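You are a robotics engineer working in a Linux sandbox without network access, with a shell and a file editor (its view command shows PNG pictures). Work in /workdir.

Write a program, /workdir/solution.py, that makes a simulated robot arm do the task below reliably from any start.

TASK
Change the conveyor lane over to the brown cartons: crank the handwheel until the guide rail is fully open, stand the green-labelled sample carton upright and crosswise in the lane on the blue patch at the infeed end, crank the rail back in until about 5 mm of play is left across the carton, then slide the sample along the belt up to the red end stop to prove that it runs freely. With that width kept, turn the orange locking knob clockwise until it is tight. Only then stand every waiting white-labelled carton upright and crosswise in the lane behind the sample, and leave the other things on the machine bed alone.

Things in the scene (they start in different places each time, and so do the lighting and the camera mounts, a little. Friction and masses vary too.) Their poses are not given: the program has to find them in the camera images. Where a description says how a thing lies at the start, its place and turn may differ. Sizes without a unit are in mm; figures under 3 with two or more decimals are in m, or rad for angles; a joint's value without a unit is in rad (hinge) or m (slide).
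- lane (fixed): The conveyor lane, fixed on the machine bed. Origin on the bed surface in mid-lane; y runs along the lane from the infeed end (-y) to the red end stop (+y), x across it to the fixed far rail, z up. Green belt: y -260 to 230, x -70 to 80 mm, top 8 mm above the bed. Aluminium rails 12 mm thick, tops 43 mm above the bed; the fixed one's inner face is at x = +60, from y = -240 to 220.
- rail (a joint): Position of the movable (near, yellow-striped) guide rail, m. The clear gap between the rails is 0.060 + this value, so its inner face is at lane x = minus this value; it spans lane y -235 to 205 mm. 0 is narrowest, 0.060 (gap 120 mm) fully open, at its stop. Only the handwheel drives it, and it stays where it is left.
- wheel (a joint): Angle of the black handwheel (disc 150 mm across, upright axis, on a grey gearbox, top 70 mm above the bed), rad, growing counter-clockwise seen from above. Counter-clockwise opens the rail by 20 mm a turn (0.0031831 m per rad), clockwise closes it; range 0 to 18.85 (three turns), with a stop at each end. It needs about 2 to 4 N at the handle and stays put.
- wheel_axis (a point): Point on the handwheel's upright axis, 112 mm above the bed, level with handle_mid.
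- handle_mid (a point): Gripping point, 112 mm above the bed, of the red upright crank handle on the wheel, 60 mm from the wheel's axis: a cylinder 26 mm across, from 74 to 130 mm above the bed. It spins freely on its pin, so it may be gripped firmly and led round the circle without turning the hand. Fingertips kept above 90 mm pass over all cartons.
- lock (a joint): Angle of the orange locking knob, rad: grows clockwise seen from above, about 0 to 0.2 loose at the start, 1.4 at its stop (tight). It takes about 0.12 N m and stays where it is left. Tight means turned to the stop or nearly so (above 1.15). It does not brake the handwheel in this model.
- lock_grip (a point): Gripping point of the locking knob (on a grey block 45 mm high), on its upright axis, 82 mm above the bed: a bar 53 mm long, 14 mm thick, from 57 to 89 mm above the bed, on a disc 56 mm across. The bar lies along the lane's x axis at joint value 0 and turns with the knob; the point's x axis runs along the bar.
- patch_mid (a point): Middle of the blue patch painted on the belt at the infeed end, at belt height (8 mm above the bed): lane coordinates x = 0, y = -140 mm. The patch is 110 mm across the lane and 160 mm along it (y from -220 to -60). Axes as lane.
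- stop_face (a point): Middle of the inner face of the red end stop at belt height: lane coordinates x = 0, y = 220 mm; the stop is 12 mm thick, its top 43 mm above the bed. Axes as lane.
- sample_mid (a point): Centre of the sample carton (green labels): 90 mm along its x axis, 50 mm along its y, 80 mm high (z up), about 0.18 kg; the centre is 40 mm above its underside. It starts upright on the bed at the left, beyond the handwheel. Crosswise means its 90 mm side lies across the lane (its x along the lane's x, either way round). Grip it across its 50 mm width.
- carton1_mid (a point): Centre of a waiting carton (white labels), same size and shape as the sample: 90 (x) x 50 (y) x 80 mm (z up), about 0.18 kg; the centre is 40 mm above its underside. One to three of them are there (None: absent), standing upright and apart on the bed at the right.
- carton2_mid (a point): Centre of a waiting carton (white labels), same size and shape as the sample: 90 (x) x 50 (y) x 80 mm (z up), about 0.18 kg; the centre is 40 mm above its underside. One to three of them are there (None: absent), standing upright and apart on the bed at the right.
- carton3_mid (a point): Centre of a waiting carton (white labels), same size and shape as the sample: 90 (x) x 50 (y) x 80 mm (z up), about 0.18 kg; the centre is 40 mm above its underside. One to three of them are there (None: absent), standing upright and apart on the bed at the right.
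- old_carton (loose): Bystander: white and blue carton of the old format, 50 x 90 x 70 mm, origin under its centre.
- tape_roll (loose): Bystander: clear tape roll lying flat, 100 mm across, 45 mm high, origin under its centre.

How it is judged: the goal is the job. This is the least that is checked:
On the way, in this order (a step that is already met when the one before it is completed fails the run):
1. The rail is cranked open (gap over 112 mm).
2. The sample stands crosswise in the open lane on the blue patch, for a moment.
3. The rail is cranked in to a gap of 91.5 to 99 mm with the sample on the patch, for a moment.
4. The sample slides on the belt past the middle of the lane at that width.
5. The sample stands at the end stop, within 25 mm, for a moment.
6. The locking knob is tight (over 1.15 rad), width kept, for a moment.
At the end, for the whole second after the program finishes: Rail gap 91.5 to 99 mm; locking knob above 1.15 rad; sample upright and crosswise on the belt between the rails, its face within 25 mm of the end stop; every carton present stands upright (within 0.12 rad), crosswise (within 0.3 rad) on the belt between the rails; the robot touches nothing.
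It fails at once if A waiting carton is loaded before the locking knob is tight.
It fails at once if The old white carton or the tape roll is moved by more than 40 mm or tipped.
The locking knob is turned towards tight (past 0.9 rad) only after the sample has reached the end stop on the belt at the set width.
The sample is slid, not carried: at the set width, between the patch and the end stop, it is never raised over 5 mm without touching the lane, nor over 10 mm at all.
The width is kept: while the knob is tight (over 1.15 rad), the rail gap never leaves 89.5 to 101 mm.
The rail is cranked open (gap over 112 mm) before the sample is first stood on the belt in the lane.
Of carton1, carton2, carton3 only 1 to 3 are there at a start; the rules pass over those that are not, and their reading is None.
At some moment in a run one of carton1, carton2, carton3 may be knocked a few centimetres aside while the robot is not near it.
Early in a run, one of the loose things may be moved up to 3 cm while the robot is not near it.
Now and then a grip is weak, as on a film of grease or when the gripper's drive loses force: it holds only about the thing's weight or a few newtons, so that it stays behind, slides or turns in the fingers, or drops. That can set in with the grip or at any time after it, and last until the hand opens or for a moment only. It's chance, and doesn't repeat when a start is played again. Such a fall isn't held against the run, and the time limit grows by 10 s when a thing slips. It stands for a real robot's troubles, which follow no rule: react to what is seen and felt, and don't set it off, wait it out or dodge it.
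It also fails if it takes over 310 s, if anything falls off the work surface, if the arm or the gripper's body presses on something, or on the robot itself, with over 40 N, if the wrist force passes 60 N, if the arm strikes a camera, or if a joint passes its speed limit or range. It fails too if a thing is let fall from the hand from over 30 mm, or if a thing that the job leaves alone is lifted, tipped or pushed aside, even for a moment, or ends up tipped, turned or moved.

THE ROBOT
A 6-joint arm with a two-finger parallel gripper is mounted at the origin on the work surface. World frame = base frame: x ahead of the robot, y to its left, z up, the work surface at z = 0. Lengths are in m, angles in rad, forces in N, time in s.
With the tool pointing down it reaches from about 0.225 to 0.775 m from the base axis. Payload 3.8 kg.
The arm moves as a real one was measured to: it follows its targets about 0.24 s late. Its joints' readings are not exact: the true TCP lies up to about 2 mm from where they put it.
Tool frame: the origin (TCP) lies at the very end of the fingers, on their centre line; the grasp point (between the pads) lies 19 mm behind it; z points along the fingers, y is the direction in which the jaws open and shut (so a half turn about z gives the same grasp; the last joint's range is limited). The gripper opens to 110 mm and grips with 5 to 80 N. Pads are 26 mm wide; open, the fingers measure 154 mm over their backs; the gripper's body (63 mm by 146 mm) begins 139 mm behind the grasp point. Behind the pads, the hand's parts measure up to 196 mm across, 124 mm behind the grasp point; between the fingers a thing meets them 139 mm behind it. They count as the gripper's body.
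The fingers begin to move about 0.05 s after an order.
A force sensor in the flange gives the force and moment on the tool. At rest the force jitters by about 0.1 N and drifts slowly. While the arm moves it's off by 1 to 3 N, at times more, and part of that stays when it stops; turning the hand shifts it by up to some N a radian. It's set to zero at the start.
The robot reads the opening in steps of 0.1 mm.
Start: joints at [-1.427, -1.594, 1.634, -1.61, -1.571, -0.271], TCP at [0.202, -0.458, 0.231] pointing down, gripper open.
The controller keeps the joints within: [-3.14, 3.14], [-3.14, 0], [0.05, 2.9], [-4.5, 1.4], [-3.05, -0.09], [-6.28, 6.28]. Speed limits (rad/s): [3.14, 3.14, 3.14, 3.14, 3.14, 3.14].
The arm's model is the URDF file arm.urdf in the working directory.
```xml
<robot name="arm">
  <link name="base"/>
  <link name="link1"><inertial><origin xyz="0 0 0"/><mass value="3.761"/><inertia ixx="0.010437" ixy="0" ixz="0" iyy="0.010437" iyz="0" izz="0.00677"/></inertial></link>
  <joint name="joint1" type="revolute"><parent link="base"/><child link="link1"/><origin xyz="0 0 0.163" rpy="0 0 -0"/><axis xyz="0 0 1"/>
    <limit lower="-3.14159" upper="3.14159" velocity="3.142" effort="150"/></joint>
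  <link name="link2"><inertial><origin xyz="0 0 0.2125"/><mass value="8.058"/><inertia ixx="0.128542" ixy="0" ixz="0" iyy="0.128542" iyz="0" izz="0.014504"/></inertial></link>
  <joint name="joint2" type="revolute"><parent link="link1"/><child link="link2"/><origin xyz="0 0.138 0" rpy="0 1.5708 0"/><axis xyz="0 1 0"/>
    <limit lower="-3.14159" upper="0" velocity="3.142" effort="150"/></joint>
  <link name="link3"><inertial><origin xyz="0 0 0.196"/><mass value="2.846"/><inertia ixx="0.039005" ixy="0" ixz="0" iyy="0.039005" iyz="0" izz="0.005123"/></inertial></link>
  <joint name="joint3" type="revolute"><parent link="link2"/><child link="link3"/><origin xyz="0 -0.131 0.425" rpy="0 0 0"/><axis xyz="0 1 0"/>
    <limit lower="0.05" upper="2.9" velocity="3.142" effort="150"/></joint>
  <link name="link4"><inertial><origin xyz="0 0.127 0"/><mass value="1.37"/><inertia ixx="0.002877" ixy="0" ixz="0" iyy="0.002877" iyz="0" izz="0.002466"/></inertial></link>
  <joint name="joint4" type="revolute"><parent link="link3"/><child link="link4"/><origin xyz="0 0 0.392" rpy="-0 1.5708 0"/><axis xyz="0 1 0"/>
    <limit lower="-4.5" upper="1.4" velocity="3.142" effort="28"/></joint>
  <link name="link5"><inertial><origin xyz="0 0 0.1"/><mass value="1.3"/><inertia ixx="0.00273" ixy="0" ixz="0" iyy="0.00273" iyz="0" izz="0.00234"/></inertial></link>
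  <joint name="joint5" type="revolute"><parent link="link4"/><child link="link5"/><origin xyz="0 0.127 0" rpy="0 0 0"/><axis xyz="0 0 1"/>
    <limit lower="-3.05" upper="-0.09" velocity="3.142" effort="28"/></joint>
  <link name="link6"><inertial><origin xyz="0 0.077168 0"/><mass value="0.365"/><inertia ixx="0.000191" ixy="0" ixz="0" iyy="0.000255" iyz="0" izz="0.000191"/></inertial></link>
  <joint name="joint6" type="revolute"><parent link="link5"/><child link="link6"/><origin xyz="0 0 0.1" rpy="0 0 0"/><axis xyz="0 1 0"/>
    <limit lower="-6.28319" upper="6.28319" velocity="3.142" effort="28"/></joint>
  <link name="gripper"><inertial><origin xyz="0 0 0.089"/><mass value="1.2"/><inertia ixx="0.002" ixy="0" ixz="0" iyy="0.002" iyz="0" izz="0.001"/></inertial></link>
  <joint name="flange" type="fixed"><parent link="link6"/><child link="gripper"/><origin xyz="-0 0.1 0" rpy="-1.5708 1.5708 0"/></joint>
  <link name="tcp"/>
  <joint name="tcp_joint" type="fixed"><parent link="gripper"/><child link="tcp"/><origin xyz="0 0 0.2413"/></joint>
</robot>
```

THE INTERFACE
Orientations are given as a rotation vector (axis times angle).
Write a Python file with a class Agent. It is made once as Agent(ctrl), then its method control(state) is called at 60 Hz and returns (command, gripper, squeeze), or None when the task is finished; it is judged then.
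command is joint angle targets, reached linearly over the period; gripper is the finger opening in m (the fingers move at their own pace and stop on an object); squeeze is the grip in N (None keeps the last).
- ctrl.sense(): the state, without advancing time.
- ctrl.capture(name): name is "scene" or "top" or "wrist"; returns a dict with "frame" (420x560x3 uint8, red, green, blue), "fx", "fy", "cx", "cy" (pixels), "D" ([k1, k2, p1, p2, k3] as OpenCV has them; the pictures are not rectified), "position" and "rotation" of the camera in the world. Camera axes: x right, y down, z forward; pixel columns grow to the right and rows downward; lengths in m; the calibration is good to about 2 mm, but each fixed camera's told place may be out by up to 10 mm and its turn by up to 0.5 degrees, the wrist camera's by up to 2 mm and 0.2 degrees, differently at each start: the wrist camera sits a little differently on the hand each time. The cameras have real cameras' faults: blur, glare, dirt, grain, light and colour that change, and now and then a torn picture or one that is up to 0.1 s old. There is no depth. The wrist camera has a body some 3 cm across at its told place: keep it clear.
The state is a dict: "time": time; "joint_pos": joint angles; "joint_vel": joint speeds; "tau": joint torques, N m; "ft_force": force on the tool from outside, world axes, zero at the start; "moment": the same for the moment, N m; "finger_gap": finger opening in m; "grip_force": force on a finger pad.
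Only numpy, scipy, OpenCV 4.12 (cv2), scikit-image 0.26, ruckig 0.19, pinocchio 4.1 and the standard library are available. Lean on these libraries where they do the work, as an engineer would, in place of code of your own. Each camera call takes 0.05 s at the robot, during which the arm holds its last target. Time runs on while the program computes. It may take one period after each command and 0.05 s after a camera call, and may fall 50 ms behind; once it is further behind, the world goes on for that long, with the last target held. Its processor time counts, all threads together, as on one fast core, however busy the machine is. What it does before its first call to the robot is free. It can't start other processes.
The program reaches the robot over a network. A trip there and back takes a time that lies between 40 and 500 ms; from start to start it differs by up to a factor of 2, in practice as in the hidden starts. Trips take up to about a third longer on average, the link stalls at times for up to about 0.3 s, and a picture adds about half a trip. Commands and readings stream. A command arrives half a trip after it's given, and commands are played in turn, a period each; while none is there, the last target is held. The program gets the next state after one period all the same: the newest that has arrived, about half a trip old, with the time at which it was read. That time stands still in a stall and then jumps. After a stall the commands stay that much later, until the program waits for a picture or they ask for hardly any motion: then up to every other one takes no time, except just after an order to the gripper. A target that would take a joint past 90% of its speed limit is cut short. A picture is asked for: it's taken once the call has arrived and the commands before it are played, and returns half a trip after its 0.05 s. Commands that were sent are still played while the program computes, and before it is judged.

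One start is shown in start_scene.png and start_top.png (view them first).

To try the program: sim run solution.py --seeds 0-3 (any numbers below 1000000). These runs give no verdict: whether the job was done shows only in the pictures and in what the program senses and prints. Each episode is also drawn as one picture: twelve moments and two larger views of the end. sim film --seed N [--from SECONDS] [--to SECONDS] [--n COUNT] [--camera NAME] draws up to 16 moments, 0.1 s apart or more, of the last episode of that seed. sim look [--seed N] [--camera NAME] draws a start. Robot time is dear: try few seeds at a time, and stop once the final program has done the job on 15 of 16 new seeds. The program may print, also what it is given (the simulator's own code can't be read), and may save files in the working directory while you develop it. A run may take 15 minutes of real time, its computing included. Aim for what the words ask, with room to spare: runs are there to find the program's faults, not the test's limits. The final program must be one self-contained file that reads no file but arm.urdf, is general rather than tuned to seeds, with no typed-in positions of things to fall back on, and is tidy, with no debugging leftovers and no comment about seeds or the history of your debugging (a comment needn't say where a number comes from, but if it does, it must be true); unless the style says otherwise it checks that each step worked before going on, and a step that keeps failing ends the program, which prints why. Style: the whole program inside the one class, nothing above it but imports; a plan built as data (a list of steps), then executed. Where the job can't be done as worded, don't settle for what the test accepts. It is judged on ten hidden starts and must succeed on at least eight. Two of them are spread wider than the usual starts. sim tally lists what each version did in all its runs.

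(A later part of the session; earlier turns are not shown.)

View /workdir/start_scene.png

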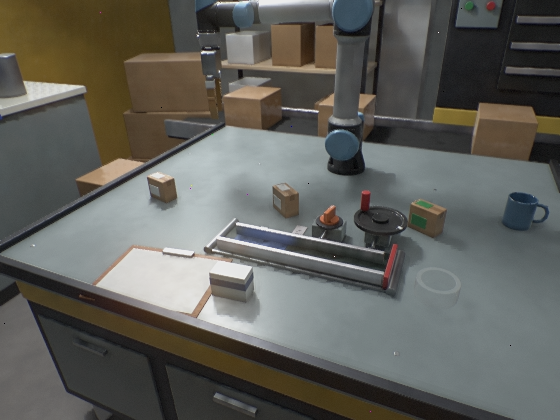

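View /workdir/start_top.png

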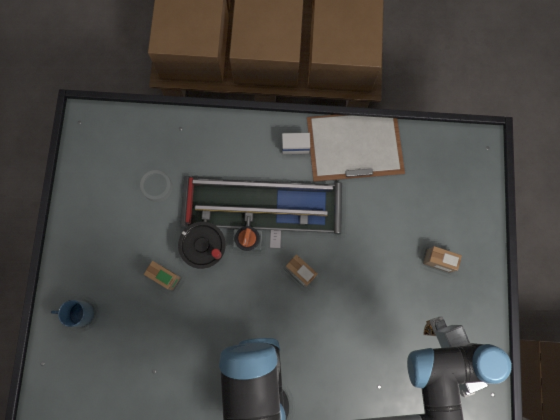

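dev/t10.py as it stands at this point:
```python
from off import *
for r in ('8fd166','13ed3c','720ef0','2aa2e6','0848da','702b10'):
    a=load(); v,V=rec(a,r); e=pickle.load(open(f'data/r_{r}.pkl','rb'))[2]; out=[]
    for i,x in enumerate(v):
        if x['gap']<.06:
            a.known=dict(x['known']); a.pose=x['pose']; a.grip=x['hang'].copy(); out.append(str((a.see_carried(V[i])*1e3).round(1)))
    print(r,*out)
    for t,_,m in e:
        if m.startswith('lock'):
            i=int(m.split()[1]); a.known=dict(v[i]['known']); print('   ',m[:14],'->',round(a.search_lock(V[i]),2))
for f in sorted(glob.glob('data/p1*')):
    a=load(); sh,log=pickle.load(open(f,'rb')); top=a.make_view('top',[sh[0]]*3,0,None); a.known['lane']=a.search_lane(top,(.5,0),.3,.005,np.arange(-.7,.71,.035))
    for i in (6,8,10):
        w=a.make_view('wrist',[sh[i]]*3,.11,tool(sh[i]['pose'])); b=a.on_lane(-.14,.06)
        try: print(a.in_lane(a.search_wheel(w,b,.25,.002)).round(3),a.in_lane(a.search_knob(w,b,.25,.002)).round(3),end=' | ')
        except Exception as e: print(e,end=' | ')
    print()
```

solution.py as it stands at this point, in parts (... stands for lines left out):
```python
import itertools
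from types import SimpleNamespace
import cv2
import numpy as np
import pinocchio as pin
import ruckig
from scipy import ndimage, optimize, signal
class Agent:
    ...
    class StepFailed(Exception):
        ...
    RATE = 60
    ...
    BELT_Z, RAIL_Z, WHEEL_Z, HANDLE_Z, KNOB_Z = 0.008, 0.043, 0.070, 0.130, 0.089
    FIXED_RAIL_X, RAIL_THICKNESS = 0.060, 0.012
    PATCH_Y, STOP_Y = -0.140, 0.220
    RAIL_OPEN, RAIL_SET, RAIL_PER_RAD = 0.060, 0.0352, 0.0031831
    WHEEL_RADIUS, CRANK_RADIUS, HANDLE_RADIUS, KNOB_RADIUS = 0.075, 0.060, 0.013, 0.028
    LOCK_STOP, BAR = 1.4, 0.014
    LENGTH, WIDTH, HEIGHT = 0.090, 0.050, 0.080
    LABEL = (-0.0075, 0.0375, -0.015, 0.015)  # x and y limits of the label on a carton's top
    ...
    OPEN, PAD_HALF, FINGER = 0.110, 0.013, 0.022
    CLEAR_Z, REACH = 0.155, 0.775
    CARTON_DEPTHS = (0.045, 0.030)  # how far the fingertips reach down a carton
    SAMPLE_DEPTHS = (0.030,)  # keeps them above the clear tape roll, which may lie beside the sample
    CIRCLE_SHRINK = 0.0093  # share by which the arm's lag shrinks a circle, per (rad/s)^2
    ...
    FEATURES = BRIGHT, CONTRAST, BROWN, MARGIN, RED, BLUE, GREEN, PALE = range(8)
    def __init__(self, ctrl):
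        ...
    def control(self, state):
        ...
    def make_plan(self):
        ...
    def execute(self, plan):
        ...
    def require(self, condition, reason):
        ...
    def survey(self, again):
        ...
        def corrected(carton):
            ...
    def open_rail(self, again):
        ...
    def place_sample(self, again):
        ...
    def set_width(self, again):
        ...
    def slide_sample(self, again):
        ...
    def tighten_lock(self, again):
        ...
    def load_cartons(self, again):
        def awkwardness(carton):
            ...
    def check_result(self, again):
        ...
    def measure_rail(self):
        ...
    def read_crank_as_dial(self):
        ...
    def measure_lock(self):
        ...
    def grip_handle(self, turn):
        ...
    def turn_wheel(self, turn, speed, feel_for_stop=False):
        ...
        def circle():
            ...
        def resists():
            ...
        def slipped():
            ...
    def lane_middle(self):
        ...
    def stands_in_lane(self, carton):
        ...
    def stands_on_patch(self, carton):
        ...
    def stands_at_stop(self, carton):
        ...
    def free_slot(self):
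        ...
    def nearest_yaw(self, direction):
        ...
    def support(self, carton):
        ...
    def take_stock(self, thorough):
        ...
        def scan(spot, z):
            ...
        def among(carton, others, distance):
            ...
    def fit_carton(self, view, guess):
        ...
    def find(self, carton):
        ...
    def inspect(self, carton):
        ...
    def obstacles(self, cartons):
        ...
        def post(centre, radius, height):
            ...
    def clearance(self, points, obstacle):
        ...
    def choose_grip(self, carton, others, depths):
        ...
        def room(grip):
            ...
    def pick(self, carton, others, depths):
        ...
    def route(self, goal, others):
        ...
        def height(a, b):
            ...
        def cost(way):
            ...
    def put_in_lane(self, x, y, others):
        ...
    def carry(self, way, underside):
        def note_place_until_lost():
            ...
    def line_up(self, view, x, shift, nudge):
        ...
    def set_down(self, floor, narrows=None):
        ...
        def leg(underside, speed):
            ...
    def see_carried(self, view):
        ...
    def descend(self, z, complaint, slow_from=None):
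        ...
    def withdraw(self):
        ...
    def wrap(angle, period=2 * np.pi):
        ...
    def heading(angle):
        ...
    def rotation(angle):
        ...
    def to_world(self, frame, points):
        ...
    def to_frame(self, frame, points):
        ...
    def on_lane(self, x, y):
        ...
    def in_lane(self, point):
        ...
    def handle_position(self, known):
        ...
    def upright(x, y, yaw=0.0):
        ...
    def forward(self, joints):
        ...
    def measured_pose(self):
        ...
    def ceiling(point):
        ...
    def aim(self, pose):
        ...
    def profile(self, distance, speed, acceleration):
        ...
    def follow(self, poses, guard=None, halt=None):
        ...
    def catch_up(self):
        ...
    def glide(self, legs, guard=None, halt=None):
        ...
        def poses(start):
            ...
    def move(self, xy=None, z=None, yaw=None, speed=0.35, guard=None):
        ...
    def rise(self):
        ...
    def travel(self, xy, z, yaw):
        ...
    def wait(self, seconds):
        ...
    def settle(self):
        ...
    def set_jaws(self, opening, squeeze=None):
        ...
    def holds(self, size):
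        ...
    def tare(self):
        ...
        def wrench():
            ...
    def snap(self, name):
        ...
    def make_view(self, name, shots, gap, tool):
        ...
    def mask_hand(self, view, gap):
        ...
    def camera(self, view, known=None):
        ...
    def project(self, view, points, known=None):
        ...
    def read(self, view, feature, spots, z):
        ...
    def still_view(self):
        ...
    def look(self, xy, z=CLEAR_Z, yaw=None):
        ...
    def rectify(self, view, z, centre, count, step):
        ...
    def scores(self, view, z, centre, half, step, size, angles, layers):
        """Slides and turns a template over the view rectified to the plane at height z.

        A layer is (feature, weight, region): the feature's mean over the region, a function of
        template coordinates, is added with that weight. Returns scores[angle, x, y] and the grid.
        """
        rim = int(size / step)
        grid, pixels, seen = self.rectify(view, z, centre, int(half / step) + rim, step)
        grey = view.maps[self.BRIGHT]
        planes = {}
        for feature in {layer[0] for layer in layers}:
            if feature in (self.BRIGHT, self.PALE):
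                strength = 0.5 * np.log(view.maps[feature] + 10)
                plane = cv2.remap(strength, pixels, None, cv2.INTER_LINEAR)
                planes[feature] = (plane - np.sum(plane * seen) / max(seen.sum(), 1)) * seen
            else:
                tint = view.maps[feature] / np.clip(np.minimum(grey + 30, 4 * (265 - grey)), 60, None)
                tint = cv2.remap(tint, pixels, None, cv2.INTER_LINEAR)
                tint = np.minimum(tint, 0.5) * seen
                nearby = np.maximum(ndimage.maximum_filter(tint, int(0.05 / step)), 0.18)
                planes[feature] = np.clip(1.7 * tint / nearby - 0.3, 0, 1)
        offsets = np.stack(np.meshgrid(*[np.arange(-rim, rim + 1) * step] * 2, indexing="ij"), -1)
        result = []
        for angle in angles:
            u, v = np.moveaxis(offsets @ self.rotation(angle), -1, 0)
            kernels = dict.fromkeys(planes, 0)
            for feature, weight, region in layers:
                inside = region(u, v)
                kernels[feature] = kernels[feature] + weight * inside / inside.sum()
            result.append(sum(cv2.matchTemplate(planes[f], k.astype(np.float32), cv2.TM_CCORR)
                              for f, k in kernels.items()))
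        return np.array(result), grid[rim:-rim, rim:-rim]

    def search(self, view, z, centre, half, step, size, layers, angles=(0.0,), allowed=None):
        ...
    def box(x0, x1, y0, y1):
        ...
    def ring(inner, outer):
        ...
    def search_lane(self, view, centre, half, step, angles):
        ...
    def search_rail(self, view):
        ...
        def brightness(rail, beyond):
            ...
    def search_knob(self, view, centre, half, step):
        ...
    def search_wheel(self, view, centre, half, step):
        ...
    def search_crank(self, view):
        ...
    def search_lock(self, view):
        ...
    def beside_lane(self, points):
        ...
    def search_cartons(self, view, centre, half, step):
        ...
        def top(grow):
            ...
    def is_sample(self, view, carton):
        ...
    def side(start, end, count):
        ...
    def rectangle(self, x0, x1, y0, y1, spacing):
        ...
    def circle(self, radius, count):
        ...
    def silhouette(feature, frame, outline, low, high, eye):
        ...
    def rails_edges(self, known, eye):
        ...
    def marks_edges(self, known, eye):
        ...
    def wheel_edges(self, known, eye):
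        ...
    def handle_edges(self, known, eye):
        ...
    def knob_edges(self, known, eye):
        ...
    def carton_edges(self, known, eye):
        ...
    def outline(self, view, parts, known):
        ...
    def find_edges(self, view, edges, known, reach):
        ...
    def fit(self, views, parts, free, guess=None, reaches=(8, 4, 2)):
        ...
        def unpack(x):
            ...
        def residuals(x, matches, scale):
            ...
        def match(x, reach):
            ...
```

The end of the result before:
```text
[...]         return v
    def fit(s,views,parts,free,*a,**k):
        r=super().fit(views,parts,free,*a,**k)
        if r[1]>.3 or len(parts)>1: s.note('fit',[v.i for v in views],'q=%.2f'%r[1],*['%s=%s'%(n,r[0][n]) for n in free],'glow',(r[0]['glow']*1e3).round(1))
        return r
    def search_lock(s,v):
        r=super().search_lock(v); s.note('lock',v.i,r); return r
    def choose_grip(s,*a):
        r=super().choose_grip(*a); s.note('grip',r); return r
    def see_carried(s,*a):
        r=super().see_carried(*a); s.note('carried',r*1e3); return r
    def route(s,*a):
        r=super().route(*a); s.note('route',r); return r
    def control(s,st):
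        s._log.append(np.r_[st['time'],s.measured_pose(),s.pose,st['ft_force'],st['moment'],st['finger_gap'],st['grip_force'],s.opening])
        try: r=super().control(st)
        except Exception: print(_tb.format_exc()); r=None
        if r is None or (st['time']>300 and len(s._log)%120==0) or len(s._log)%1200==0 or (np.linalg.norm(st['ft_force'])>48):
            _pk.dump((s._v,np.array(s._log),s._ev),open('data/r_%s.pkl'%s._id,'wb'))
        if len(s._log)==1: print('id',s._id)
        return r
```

```bash
cd /workdir && python - <<'E'
s=open('solution.py').read()
old='''                plane = cv2.remap(strength, pixels, None, cv2.INTER_LINEAR)
                planes[feature] = (plane - np.sum(plane * seen) / max(seen.sum(), 1)) * seen
'''
new='''                plane = cv2.remap(strength, pixels, None, cv2.INTER_LINEAR)
                planes[feature] = (plane - cv2.mean(plane, seen)[0]) * seen
'''
assert old in s
open('solution.py','w').write(s.replace(old,new))
E
python dev/t10.py; cat dev/t9.py dev/off.py
```

```text
8fd166 [-0.6  0.5  5. ] [0.5 3.9 1.4] [ -1.8   1.2 -14.7] [ -3.2  -2.4 -27.2] [-2.  -0.1 -2.9] [-2.4 -2.5 10.7] [-1.2 -0.3 -1.5] [-1.9  0.1  9.1] [-1.6  0.7  3.7]
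    lock 19 -0.140 -> 0.06
    lock 20 1.2999 -> 1.36
13ed3c [0. 0. 0.] [ 0.5  1.7 -3.8] [  1.2   1.8 -16. ] [  0.5  -2.2 -10.6] [-0.8 -0.2 -1.7] [ 0.1  1.9 -3.5]
    lock 16 0.1599 -> 0.18
    lock 17 1.4799 -> 1.4
720ef0 [ 0.7  1.6 10.2] [0.4 1.5 0.5] [-0.7 -1.1 -2.3] [  0.4   1.7 -13.4] [ 0.1  1.7 -7.8] [  0.5   1.  -10.8]
    lock 17 0.1799 -> 0.2
    lock 18 1.3799 -> 1.4
2aa2e6 [  0.4   1.2 -19.2] [ 0.3  0.3 -7. ] [ 0.4  1.  10.2] [ 0.2  1.5 12. ] [0.4 1.7 3. ] [ 0.4  0.2 13.3]
    lock 16 0.0799 -> 0.08
    lock 17 1.4199 -> 1.42
0848da [ -0.4  -1.  -14. ] [ 0.3  1.1 -2.4] [  0.1   0.9 -10.8] [-0.1 -0.1 -3.9] [ -0.    0.8 -11.1] [ 0.1  1.1 -5.2] [-0.2  0.4 -8.3] [-0.2  0.5 -6.3]
    lock 16 0.0599 -> 0.06
    lock 17 1.3999 -> 1.42
702b10 [  0.3   0.1 -19.1] [ 1.1  3.1 -8.7] [ 0.4  1.6 -5.1] [  0.2   0.9 -21.8] [-1.1 -1.4 -2.7] [-0.8 -0.3  6.1] [-0.   0.9  6. ] [-0.   0.8 11.5]
    lock 16 0.1199 -> 0.12
    lock 17 1.3999 -> 1.4
[-0.155  0.163] [-0.122  0.027] | [-0.156  0.167] [-0.12   0.033] | [-0.153  0.161] [-0.12   0.027] | 
[-0.164  0.129] [-0.119  0.043] | [-0.146  0.182] [-0.116  0.049] | [-0.146  0.182] [-0.117  0.041] | 
[-0.137  0.152] [-0.108  0.013] | [-0.139  0.152] [-0.22   0.219] | [-0.139  0.152] [-0.104  0.013] | 
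[-0.156  0.166] [-0.129  0.028] | [-0.158  0.167] [-0.127  0.028] | [-0.158  0.167] [-0.127  0.026] | 
from off import *
a=load(); v,V=rec(a,sys.argv[1]); ims=[]
f0=a.fit; R=[]
def f(*x,**k):
    r=f0(*x,**k); R.append(r); return r
a.fit=f
for i in map(int,sys.argv[2:]):
    a.known=dict(v[i]['known']); view=V[i]; R.clear()
    if v[i]['gap']<.06:
        a.pose=v[i]['pose']; a.grip=v[i]['hang'].copy(); print(i,a.see_carried(view)*1e3,end=' ')
    else: a.search_cartons(view,view.told.translation[:2],.05,.002)
    k,q=max(R,key=lambda r:r[1]); print(i,k['carton'],q,k["glow"][2:4]*1e3)
    c=a.project(view,np.r_[k['carton'][:2],k['base']+.08][None])[0]; x,y=int(c[0]*3),int(c[1]*3)
    fr=v[i]['shot']['frame']; im=draw(a,view,fr,[a.carton_edges],k,3); im=cv2.copyMakeBorder(im,400,400,400,400,0)
    b=cv2.resize(np.clip(view.maps[2]*1.5+60,0,255).astype(np.uint8),None,fx=3,fy=3); b=cv2.copyMakeBorder(cv2.merge([b]*3),400,400,400,400,0)
    ims.append(np.vstack([m[y+90:y+710,x+230:x+570] for m in (im,b)]))
cv2.imwrite('m.png',grid(ims,6))
import numpy as np,pickle,glob,cv2,sys,time,pinocchio as pin
np.set_printoptions(precision=4,suppress=True,linewidth=170)
def load(path='solution.py'):
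    ns={}; exec(compile(open(path).read(),path,'exec'),ns); A=ns['Agent']
    a=A.__new__(A); a.model=pin.buildModelFromUrdf('arm.urdf'); a.data=a.model.createData(); a.tcp=a.model.getFrameId('tcp')
    a.known={"mount": np.zeros(6), "shift": np.zeros(2)}
    a.carton_outline=a.rectangle(-0.045, 0.045, -0.025, 0.025, 0.004); a.label_outline=a.rectangle(-0.0075, 0.0375, -0.015, 0.015, 0.005) * [1, 1, -1, -1]
    return a
def tool(p): return pin.SE3(pin.rpy.rpyToMatrix(np.pi,0,p[3]),np.array(p[:3]))
def draw(a,view,frame,parts,known,s=2):
    im=cv2.resize(frame[...,::-1],None,fx=s,fy=s,interpolation=cv2.INTER_CUBIC)
    for c in cv2.findContours(view.clear,0,1)[0]: cv2.polylines(im,[c*s],True,(255,0,255))
    eye=a.camera(view,known).translation
    for p in parts:
        e=a.outline(view,[p],known); m=a.find_edges(view,e,known,3); uv=a.project(view,e[:,:3],known)
        for q,ok in zip(uv,m.close): cv2.circle(im,tuple((((q+.5)*s-.5)*16).astype(int).tolist()),20,(0,255,0) if ok else (0,0,255),-1,cv2.LINE_AA,4)
    return im
def rec(a,i):
    import os
    v,l,e=pickle.load(open(f'data/r_{i}.pkl','rb'))
    class L:
        def __getitem__(s,k):
            x=v[k]; return a.make_view(x['name'],[x['shot']]*3,x['gap'],tool(x['pose']))
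    return v,L()
def grid(ims,n):
    ims=list(ims)
    while len(ims)%n: ims.append(ims[0]*0)
    return np.vstack([np.hstack(ims[i:i+n]) for i in range(0,len(ims),n)])
```

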